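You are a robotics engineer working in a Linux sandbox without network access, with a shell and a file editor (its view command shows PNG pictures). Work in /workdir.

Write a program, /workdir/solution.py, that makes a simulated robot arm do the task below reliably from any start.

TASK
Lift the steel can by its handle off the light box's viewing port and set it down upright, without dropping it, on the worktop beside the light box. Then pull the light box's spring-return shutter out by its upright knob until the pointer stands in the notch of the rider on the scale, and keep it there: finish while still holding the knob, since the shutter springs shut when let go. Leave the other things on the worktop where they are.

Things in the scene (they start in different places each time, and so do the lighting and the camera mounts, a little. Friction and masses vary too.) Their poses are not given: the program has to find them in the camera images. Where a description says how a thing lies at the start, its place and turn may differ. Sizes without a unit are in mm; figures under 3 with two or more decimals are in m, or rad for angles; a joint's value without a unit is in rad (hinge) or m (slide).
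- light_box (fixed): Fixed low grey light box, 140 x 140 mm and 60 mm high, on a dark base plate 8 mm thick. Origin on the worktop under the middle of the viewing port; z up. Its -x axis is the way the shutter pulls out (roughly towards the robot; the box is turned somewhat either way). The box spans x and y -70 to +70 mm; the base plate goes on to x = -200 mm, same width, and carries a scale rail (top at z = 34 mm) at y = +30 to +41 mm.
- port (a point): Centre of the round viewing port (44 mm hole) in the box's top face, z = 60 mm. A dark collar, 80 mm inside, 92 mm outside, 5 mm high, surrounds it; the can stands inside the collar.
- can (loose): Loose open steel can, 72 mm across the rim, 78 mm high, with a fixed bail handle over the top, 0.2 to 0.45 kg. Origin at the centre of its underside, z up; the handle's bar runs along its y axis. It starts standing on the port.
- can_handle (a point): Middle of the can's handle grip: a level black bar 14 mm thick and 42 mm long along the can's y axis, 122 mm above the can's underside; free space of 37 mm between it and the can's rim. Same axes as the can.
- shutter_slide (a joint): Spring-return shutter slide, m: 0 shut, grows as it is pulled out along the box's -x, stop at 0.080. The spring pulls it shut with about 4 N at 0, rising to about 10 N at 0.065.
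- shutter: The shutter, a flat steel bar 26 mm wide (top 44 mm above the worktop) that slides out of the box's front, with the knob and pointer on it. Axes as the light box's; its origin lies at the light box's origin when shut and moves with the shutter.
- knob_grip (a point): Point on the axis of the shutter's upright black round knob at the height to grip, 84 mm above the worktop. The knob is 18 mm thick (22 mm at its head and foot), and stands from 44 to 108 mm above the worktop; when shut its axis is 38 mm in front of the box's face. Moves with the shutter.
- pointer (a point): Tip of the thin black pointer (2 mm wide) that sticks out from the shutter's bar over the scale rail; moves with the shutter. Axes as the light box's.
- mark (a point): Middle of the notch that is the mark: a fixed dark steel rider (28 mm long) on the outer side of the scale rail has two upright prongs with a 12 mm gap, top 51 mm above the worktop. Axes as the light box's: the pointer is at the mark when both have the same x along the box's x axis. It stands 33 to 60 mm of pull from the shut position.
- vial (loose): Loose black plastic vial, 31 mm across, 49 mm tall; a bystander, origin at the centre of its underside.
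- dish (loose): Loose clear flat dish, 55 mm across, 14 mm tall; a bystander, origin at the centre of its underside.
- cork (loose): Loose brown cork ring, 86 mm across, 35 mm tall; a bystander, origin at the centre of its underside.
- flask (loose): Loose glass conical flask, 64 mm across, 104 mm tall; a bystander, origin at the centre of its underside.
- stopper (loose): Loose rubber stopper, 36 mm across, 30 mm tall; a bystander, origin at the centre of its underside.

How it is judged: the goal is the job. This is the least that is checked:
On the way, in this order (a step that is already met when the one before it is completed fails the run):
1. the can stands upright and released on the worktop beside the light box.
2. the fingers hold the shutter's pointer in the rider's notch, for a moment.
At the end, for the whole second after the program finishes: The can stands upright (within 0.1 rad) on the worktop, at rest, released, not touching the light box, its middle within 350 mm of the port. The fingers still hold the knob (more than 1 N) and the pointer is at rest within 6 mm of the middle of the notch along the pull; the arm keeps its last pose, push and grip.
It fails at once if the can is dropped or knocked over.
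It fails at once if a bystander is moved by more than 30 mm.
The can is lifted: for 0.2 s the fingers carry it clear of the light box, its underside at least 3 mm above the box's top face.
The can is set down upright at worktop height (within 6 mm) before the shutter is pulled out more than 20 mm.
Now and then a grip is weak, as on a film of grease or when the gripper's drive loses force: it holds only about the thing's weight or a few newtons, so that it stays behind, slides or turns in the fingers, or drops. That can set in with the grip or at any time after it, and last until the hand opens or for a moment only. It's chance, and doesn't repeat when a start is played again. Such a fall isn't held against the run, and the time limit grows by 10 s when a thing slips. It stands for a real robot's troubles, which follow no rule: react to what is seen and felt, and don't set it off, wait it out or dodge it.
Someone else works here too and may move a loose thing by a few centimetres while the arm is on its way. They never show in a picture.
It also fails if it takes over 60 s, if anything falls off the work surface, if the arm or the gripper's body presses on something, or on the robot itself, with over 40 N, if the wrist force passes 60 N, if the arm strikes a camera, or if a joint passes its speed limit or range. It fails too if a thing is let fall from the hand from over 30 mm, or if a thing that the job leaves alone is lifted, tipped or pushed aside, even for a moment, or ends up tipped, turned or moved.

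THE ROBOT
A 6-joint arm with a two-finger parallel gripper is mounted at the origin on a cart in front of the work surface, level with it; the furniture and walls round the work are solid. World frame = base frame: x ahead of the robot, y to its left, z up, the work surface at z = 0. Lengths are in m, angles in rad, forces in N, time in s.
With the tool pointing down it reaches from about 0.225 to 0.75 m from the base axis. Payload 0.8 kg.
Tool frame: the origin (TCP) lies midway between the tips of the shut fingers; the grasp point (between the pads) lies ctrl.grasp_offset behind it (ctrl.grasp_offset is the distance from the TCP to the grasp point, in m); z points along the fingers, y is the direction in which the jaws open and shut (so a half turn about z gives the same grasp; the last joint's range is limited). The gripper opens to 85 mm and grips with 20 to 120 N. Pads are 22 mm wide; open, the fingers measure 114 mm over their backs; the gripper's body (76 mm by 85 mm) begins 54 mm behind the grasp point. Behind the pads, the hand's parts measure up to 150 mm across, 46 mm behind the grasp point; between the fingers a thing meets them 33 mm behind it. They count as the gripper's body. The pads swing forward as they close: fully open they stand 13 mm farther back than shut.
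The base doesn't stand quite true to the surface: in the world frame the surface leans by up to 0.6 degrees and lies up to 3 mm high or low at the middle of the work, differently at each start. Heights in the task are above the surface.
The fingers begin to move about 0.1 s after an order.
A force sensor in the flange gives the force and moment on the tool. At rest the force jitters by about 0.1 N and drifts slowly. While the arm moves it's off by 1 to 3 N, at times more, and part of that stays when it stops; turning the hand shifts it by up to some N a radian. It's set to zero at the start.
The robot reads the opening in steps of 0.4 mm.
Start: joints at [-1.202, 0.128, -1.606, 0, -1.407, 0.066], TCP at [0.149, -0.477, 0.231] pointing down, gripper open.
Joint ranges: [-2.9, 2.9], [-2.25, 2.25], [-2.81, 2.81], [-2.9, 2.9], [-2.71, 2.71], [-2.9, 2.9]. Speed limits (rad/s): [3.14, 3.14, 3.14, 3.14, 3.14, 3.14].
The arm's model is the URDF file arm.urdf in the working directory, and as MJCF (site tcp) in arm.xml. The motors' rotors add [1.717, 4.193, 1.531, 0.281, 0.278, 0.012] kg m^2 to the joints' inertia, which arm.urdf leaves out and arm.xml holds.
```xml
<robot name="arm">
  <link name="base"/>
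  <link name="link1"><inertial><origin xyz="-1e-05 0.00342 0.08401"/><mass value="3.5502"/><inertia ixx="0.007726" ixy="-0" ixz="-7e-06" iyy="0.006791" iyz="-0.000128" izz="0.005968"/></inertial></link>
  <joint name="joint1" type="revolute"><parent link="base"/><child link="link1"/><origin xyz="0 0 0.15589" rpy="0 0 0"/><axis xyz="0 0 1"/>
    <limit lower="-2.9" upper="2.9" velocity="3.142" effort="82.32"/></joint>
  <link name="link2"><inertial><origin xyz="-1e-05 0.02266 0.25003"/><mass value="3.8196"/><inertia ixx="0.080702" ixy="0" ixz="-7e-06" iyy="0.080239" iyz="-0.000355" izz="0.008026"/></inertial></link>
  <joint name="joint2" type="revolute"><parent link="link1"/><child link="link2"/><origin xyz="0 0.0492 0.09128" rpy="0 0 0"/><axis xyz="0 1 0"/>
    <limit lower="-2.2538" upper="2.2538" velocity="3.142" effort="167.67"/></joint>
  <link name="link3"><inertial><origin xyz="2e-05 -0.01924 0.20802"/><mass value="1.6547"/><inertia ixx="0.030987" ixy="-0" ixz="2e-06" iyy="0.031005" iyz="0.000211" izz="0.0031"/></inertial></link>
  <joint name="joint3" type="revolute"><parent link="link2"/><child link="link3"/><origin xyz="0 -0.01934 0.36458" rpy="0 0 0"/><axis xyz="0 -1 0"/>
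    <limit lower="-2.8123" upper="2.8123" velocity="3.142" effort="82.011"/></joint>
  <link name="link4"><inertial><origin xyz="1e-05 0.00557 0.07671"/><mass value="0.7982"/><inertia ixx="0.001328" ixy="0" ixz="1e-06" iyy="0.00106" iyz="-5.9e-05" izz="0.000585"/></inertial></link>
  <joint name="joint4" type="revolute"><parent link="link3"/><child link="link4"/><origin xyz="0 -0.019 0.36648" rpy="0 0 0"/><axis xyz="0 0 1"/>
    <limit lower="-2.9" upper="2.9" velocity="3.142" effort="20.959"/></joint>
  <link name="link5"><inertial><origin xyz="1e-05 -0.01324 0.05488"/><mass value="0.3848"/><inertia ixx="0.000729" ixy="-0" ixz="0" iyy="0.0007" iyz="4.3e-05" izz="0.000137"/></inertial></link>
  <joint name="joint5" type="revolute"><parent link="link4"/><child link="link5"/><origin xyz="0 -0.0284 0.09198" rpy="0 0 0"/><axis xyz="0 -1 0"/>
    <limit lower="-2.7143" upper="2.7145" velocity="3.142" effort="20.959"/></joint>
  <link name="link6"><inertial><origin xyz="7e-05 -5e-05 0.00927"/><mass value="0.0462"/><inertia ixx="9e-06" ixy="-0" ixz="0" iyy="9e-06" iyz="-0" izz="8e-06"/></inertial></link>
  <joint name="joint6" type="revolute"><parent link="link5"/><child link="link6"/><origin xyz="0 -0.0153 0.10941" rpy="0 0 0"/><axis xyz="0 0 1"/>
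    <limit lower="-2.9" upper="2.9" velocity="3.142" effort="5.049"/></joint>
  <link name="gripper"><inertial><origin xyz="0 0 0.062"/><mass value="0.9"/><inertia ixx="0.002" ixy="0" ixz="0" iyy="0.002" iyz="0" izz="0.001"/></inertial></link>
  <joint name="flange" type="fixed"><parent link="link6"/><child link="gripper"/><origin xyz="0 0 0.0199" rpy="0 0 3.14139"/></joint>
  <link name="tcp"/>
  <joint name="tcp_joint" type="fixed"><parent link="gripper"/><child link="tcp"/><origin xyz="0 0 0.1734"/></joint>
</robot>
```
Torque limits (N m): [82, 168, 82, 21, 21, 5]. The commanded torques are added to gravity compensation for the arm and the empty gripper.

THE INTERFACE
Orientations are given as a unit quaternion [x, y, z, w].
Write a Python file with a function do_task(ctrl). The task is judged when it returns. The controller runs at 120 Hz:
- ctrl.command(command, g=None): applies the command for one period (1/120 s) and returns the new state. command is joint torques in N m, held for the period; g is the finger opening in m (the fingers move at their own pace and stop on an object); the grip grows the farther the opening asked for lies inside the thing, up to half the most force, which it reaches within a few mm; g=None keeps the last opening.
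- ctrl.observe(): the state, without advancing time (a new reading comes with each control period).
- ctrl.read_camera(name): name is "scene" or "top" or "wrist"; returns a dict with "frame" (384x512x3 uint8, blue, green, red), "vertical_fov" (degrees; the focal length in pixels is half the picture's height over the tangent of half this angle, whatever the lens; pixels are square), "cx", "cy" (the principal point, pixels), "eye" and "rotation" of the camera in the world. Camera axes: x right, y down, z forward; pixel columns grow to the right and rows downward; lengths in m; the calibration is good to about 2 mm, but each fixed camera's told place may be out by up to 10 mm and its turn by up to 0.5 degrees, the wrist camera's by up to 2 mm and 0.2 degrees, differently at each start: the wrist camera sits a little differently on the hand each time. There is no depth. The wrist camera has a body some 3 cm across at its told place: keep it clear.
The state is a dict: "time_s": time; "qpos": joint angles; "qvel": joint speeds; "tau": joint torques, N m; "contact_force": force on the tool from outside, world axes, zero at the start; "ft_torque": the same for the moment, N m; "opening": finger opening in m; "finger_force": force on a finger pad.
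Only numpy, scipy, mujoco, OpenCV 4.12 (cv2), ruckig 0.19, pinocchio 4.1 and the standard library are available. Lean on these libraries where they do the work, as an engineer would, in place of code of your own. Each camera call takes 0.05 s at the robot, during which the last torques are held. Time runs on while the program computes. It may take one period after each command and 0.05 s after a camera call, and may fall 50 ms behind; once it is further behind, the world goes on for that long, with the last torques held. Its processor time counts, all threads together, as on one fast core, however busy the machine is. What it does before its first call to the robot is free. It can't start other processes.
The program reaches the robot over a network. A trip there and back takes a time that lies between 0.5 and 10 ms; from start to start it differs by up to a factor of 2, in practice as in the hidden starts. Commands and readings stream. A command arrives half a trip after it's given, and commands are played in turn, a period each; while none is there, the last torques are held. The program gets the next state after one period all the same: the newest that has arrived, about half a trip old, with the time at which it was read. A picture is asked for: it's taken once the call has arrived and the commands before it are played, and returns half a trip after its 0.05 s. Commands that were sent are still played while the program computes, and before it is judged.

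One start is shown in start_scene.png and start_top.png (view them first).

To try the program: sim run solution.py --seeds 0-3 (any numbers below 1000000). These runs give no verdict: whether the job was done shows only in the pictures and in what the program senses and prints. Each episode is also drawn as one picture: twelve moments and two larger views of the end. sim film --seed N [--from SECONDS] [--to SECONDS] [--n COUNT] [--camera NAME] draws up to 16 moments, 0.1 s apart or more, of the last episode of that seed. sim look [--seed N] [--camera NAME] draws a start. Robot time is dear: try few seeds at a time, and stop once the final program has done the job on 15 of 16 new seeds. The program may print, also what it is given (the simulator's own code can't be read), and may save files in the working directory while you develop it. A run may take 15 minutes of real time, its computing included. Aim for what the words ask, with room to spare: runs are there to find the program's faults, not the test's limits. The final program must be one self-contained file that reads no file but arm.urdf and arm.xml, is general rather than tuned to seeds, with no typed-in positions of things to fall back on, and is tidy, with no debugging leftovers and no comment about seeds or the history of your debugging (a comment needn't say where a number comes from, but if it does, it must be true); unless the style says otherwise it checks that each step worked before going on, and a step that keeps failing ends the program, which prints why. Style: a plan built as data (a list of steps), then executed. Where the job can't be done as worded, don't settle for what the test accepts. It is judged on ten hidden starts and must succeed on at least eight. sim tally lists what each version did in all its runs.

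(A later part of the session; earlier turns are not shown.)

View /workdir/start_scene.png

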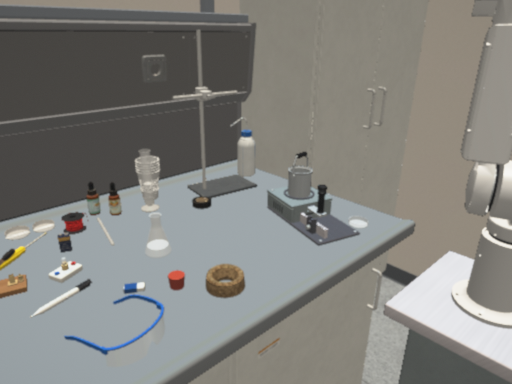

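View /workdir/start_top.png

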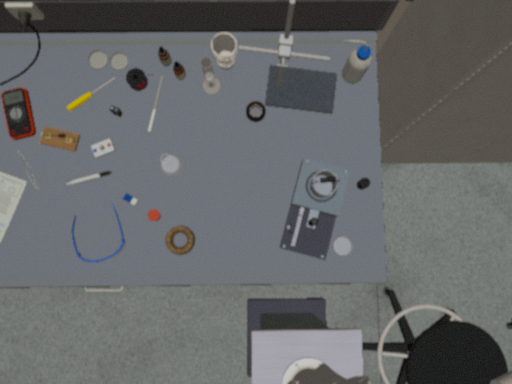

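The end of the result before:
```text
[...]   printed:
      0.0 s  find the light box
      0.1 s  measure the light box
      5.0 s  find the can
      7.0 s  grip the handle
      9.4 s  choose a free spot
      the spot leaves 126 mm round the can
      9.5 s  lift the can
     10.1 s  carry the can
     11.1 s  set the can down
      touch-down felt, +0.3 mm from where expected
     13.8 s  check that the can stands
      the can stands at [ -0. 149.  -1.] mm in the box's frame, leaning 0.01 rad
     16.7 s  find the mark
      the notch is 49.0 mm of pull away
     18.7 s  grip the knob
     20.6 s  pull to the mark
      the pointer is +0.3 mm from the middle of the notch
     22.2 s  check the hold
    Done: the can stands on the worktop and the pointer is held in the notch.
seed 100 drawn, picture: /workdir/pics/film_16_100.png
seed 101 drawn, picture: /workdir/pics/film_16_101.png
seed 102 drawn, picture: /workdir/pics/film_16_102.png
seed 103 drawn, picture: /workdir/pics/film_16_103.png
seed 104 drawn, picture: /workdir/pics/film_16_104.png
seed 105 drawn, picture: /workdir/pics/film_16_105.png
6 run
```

```bash
cd /workdir; sim film --seed 100 --from 10.2 --to 13.5 --n 12 --camera wrist; cp $(ls -t pics/* | head -1) dev/a.png; sim film --seed 100 --from 12.3 --to 13.4 --n 12 --camera scene;  cp $(ls -t pics/* | head -1) dev/b.png
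```

View /workdir/dev/a.png

View /workdir/dev/b.png

```text
picture: /workdir/pics/part_0_100.png
picture: /workdir/pics/part_1_100.png
```

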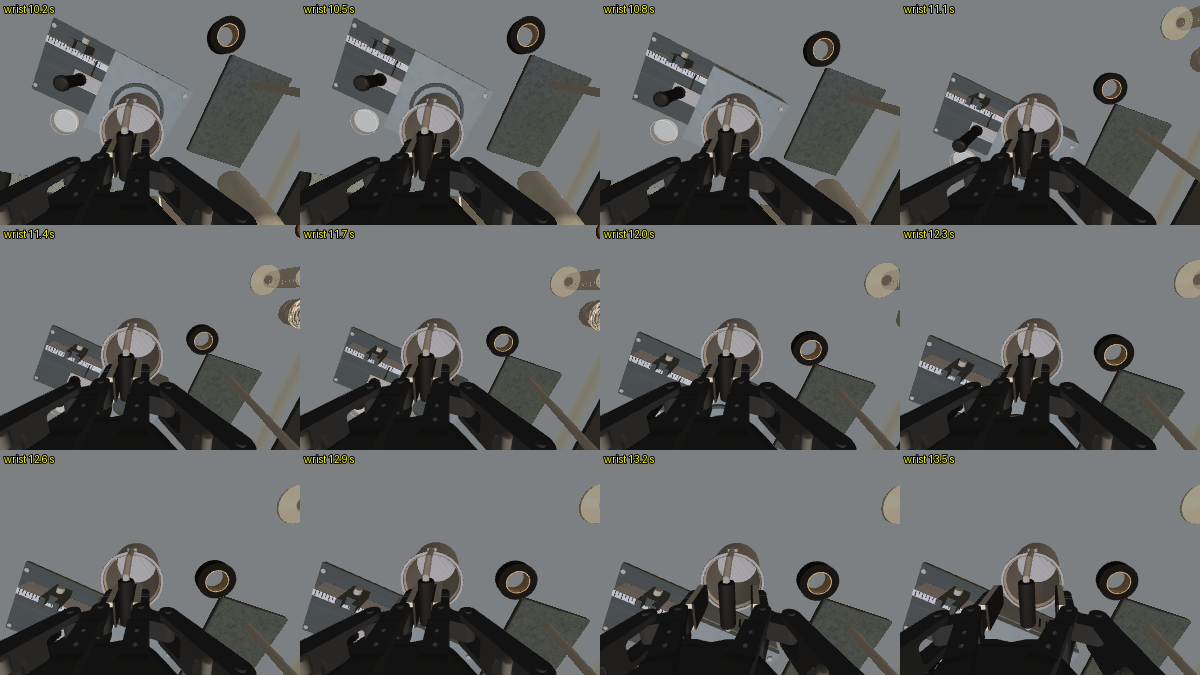

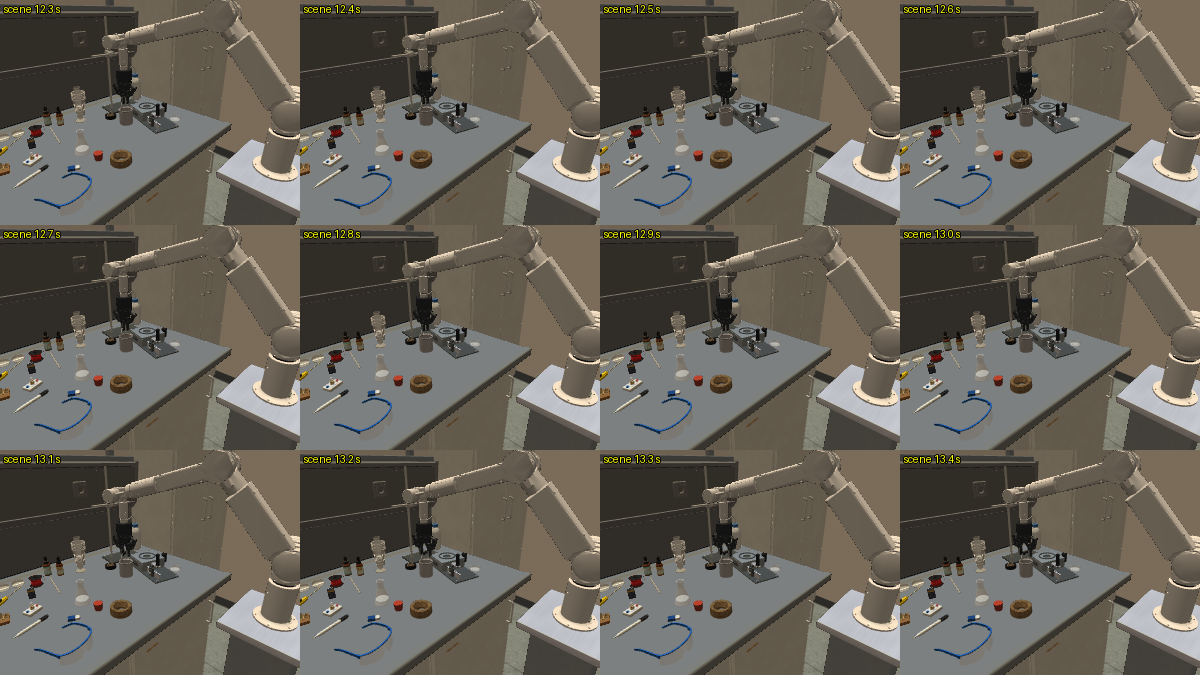

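```bash
cd /workdir; sim film --seed 100 --from 10.4 --to 13.4 --n 16 --camera wrist; python - <<'E'
import cv2,glob,os,numpy as np
f=max(glob.glob('pics/*'),key=os.path.getmtime); im=cv2.imread(f); print(im.shape)
w=im.shape[1]//4;h=w*3//4
T=[im[r*h:(r+1)*h,c*w:(c+1)*w] for r in range(4) for c in range(4)]
C=[cv2.resize(t[85:165,90:175],None,fx=4.7,fy=4.7,interpolation=cv2.INTER_CUBIC) for t in T]
for k,c in enumerate(C):
    cv2.putText(c,'%.1f'%(10.4+.2*k),(5,20),0,.7,(0,255,255)); c[::47,::3]=(0,0,255); c[::3,::47]=(0,0,255)
cv2.imwrite('dev/m.png',np.vstack([np.hstack(C[k:k+4]) for k in range(0,16,4)]))
E
```

View /workdir/dev/m.png

```text
picture: /workdir/pics/part_2_100.png
(900, 1200, 3)
```

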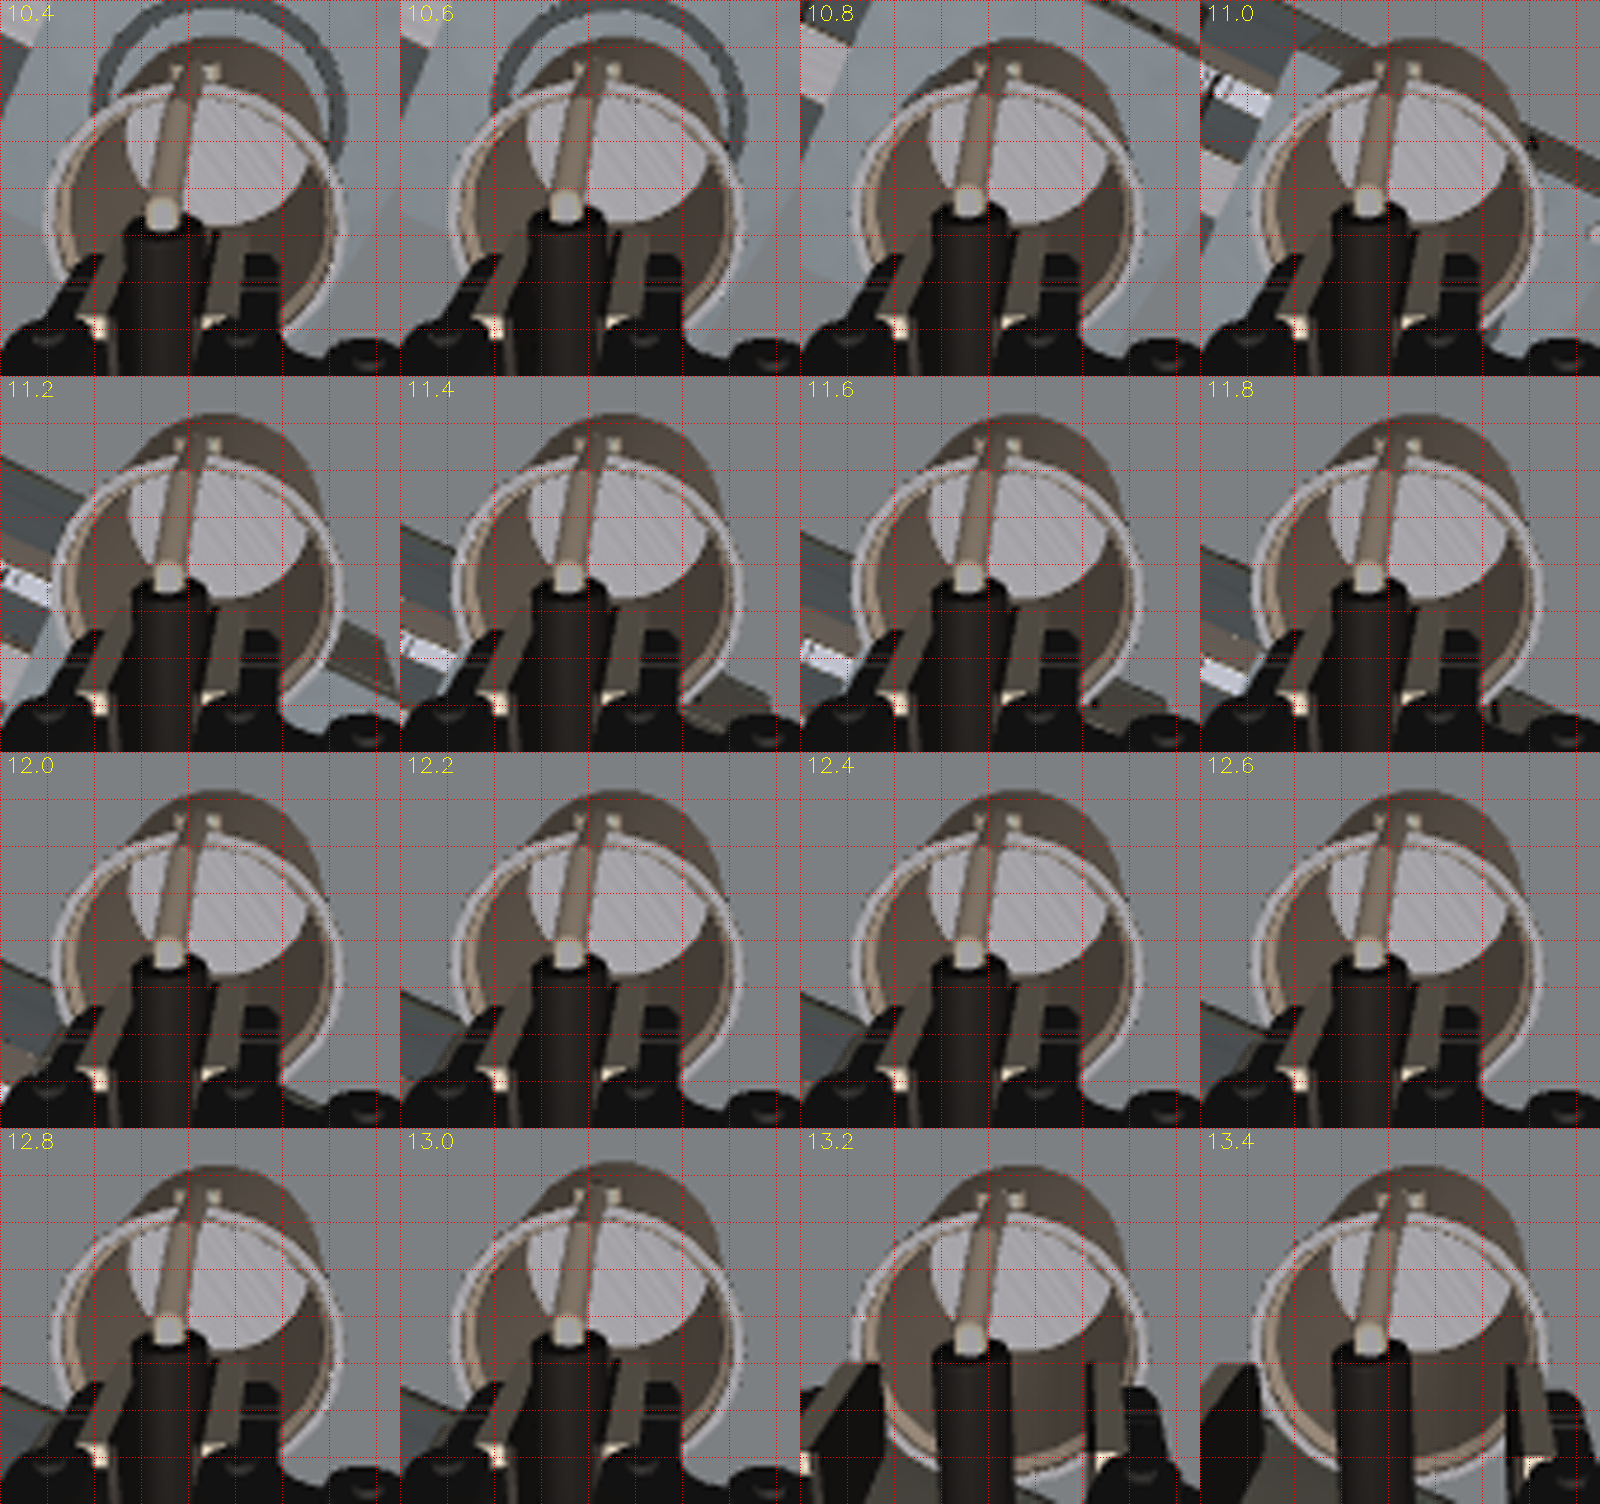

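```bash
cd /workdir; sim run solution.py --seeds 106-110 | grep -v -E '^ +[0-9.]+ s  '
```

```text
seed 106: ran (31.12 s, 0.28 s of it while the program computed)
  peaks (forces smoothed over 0.04 s; joint_speed as a share of its limit): {'wrist_N': 9.87, 'joint_speed': 0.64}
  printed:
      the spot leaves 72 mm round the can
      failed: the can shifted 26 mm in the fingers
      the spot leaves 72 mm round the can
      touch-down felt, +0.3 mm from where expected
      the can stands at [  0. 150.  -1.] mm in the box's frame, leaning 0.01 rad
      the notch is 34.5 mm of pull away
      the pointer is +0.8 mm from the middle of the notch
    Done: the can stands on the worktop and the pointer is held in the notch.
seed 107: ran (24.5 s, 0.31 s of it while the program computed)
  peaks (forces smoothed over 0.04 s; joint_speed as a share of its limit): {'wrist_N': 10.53, 'joint_speed': 0.64}
  printed:
      the spot leaves 60 mm round the can
      touch-down felt, +1.4 mm from where expected
      the can stands at [  1. 149.  -1.] mm in the box's frame, leaning 0.01 rad
      the notch is 46.5 mm of pull away
      the pointer is +0.8 mm from the middle of the notch
    Done: the can stands on the worktop and the pointer is held in the notch.
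seed 108: ran (24.06 s, 0.14 s of it while the program computed)
  peaks (forces smoothed over 0.04 s; joint_speed as a share of its limit): {'wrist_N': 11.52, 'joint_speed': 0.63}
  printed:
      the spot leaves 44 mm round the can
      touch-down felt, +4.3 mm from where expected
      the can stands at [-63. 134.   0.] mm in the box's frame, leaning 0.01 rad
      the notch is 53.3 mm of pull away
      the pointer is +0.5 mm from the middle of the notch
    Done: the can stands on the worktop and the pointer is held in the notch.
seed 109: ran (24.18 s, 0.12 s of it while the program computed)
  peaks (forces smoothed over 0.04 s; joint_speed as a share of its limit): {'wrist_N': 10.67, 'joint_speed': 0.64}
  printed:
      the spot leaves 78 mm round the can
      touch-down felt, +1.8 mm from where expected
      the can stands at [  0. 148.  -1.] mm in the box's frame, leaning 0.00 rad
      the notch is 44.0 mm of pull away
      the pointer is +0.3 mm from the middle of the notch
    Done: the can stands on the worktop and the pointer is held in the notch.
seed 110: ran (24.52 s, 0.12 s of it while the program computed)
  peaks (forces smoothed over 0.04 s; joint_speed as a share of its limit): {'wrist_N': 9.81, 'joint_speed': 0.64}
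  printed:
      the spot leaves 84 mm round the can
      touch-down felt, +0.7 mm from where expected
      the can stands at [  2. 151.  -1.] mm in the box's frame, leaning 0.03 rad
      the notch is 53.0 mm of pull away
      the pointer is +1.3 mm from the middle of the notch
      the pointer is -0.5 mm from the middle of the notch
    Done: the can stands on the worktop and the pointer is held in the notch.
seed 106 drawn, picture: /workdir/pics/film_21_106.png
seed 107 drawn, picture: /workdir/pics/film_21_107.png
seed 108 drawn, picture: /workdir/pics/film_21_108.png
seed 109 drawn, picture: /workdir/pics/film_21_109.png
seed 110 drawn, picture: /workdir/pics/film_21_110.png
5 run
```

```bash
cd /workdir; sim run solution.py --seeds 111-115 | grep -v -E '^ +[0-9.]+ s  '; sim film --seed 106 --from 9.2 --to 12.2 --n 16 --camera wrist; cp $(ls -t pics/* | head -1) dev/a.png; python - <<'E'
import cv2,glob,numpy as np
W=[];T=[]
for s in range(100,116):
    im=cv2.imread(glob.glob(f'pics/film_*_{s}.png')[0])[675:]
    W.append(cv2.putText(im[60:330,120:520].copy(),str(s),(5,20),0,.7,(0,255,255))); T.append(cv2.putText(im[60:330,700:1100].copy(),str(s),(5,20),0,.7,(0,255,255)))
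for n,A in (('m',W),('m2',T)): cv2.imwrite(f'dev/{n}.png',np.vstack([np.hstack(A[k:k+4]) for k in range(0,16,4)]))
E
sim tally
```

View /workdir/dev/m.png

View /workdir/dev/m2.png

View /workdir/dev/a.png

```text
seed 111: ran (24.2 s, 0.42 s of it while the program computed)
  peaks (forces smoothed over 0.04 s; joint_speed as a share of its limit): {'wrist_N': 11.37, 'joint_speed': 0.64}
  printed:
      the spot leaves 136 mm round the can
      touch-down felt, +0.6 mm from where expected
      the can stands at [ -1. 149.  -1.] mm in the box's frame, leaning 0.01 rad
      the notch is 40.3 mm of pull away
      the pointer is +0.3 mm from the middle of the notch
    Done: the can stands on the worktop and the pointer is held in the notch.
seed 112: ran (24.47 s, 0.12 s of it while the program computed)
  peaks (forces smoothed over 0.04 s; joint_speed as a share of its limit): {'wrist_N': 12.66, 'joint_speed': 0.64}
  printed:
      the spot leaves 122 mm round the can
      touch-down felt, +2.8 mm from where expected
      the can stands at [  1. 149.  -2.] mm in the box's frame, leaning 0.01 rad
      the notch is 58.3 mm of pull away
      the pointer is +0.3 mm from the middle of the notch
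    Done: the can stands on the worktop and the pointer is held in the notch.
seed 113: ran (24.09 s, 0.19 s of it while the program computed)
  peaks (forces smoothed over 0.04 s; joint_speed as a share of its limit): {'wrist_N': 11.2, 'joint_speed': 0.64}
  printed:
      the spot leaves 68 mm round the can
      touch-down felt, +0.3 mm from where expected
      the can stands at [  0. 149.  -2.] mm in the box's frame, leaning 0.01 rad
      the notch is 47.5 mm of pull away
      the pointer is +0.3 mm from the middle of the notch
    Done: the can stands on the worktop and the pointer is held in the notch.
seed 114: ran (23.69 s, 0.22 s of it while the program computed)
  peaks (forces smoothed over 0.04 s; joint_speed as a share of its limit): {'wrist_N': 10.5, 'joint_speed': 0.65}
  printed:
      the spot leaves 124 mm round the can
      touch-down felt, +0.8 mm from where expected
      the can stands at [  1. 149.  -2.] mm in the box's frame, leaning 0.01 rad
      the notch is 43.5 mm of pull away
      the pointer is +0.0 mm from the middle of the notch
    Done: the can stands on the worktop and the pointer is held in the notch.
seed 115: ran (24.6 s, 0.15 s of it while the program computed)
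  peaks (forces smoothed over 0.04 s; joint_speed as a share of its limit): {'wrist_N': 13.45, 'joint_speed': 0.64}
  printed:
      the spot leaves 95 mm round the can
      touch-down felt, +0.2 mm from where expected
      the can stands at [ -0. 149.  -2.] mm in the box's frame, leaning 0.02 rad
      the notch is 60.0 mm of pull away
      the pointer is +0.0 mm from the middle of the notch
    Done: the can stands on the worktop and the pointer is held in the notch.
seed 111 drawn, picture: /workdir/pics/film_26_111.png
seed 112 drawn, picture: /workdir/pics/film_26_112.png
seed 113 drawn, picture: /workdir/pics/film_26_113.png
seed 114 drawn, picture: /workdir/pics/film_26_114.png
seed 115 drawn, picture: /workdir/pics/film_26_115.png
5 run
picture: /workdir/pics/part_3_106.png
version 1, dev/probe.py: 1 runs, on seeds 0; peak wrist force 0 N, highest fall 0 mm, largest shift of a thing to be left alone 0 mm
version 2, dev/cap.py: 1 runs, on seeds 0; peak wrist force 3 N, highest fall 0 mm, largest shift of a thing to be left alone 0 mm
version 3, dev/run.py: 2 runs, on seeds 0-1; peak wrist force 11 N, highest fall 0 mm, largest shift of a thing to be left alone 0 mm
version 4, dev/run.py: 5 runs, on seeds 4-8; peak wrist force 13 N, highest fall 0 mm, largest shift of a thing to be left alone 0 mm
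version 5, dev/runf.py: 1 runs, on seeds 5; peak wrist force 12 N, highest fall 0 mm, largest shift of a thing to be left alone 0 mm
version 6, solution.py as it stands: 16 runs, on seeds 100-115; peak wrist force 13 N, highest fall 0 mm, largest shift of a thing to be left alone 0 mm
```

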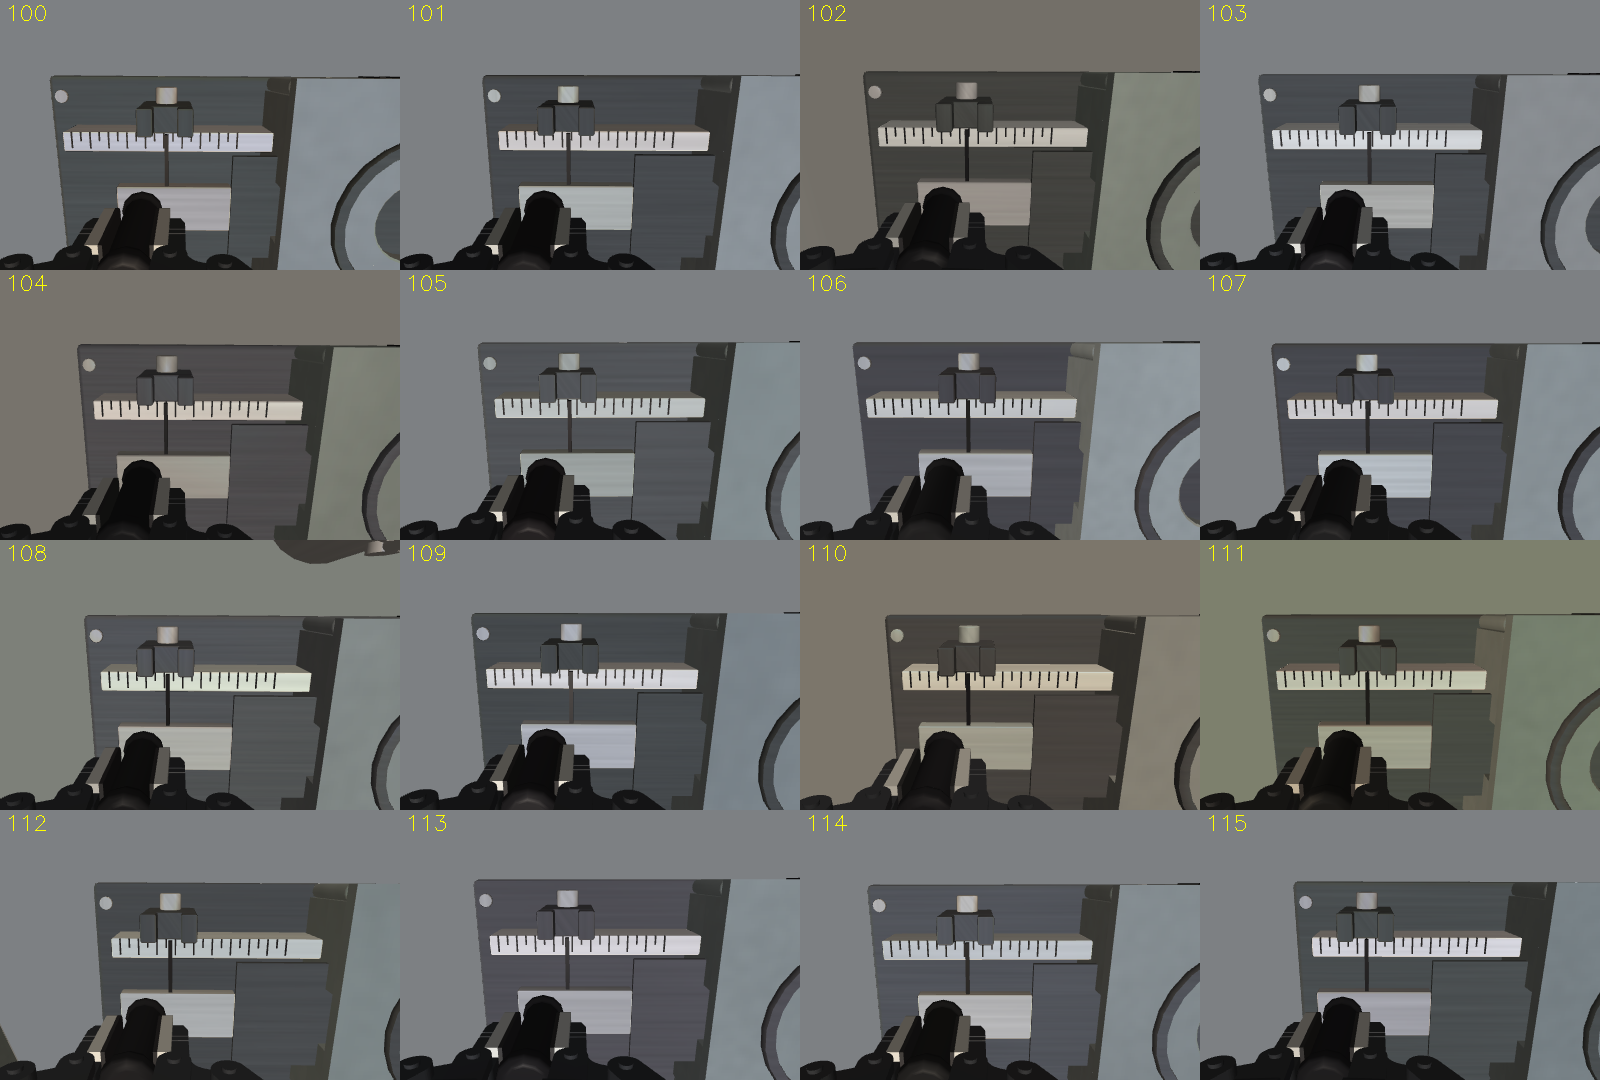

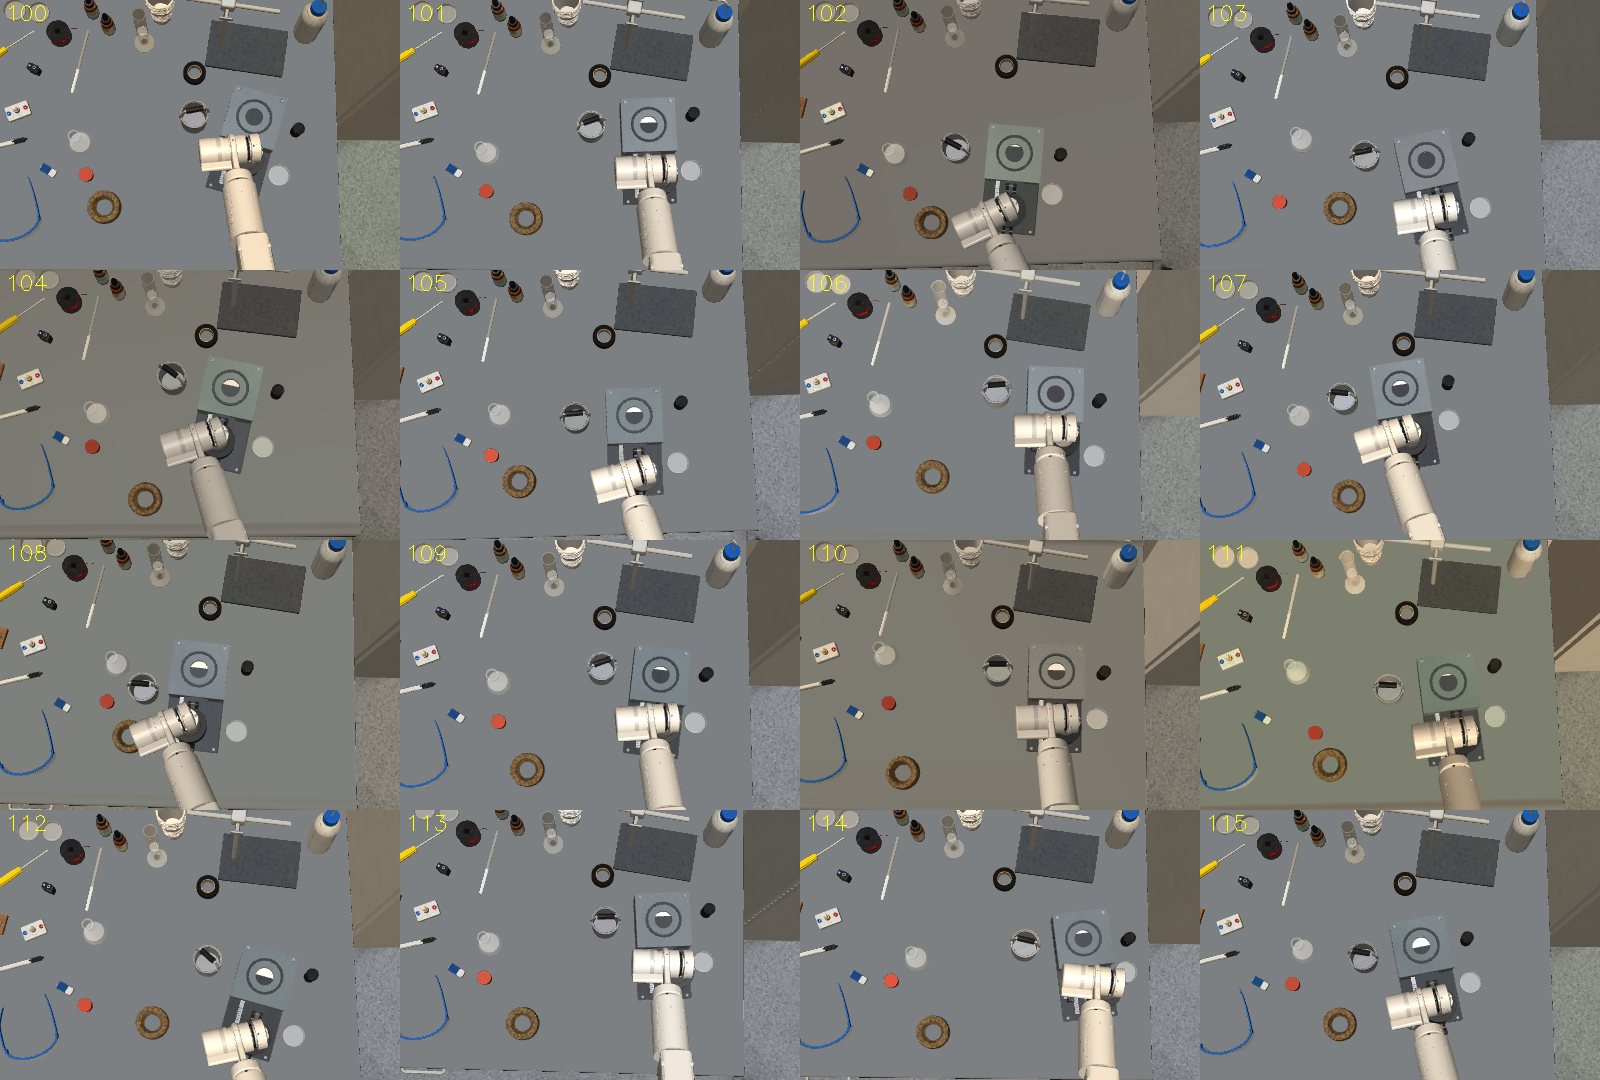

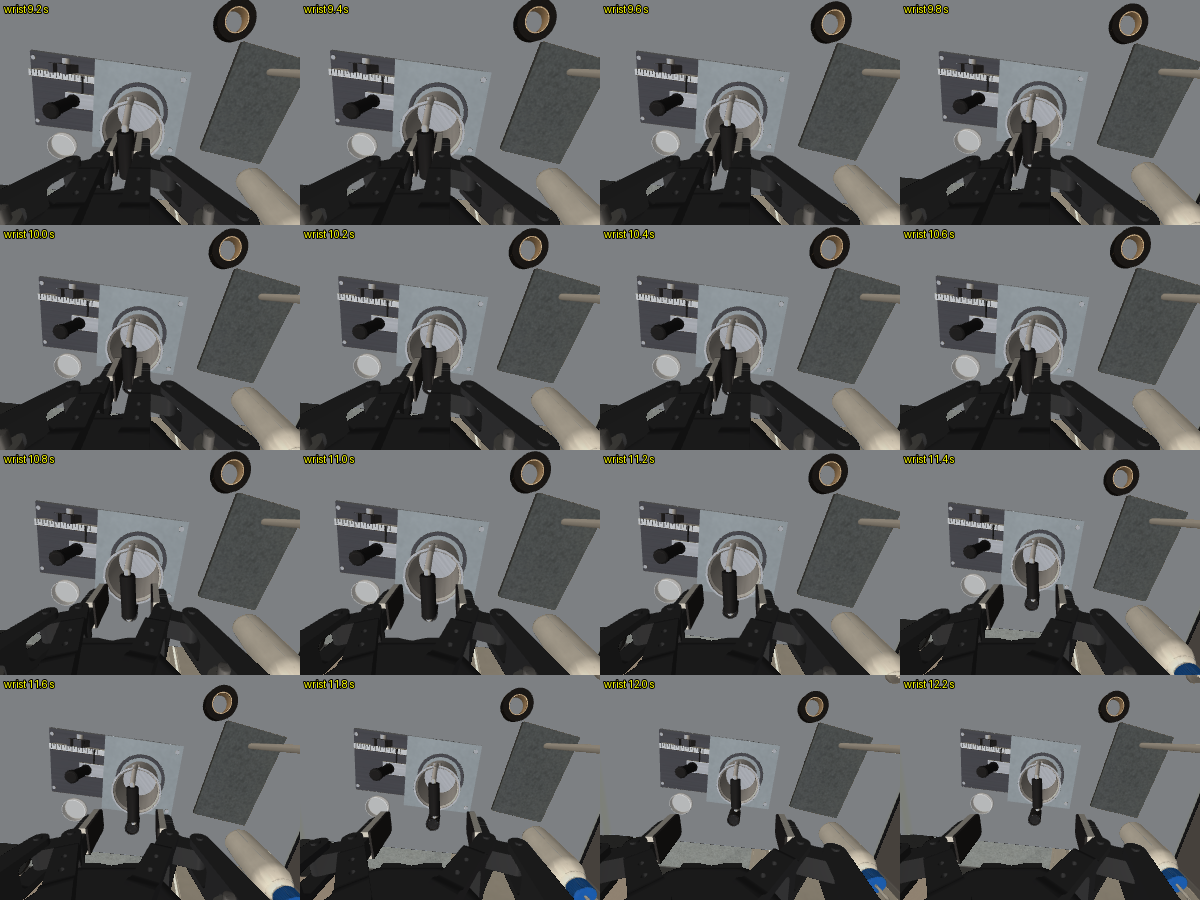

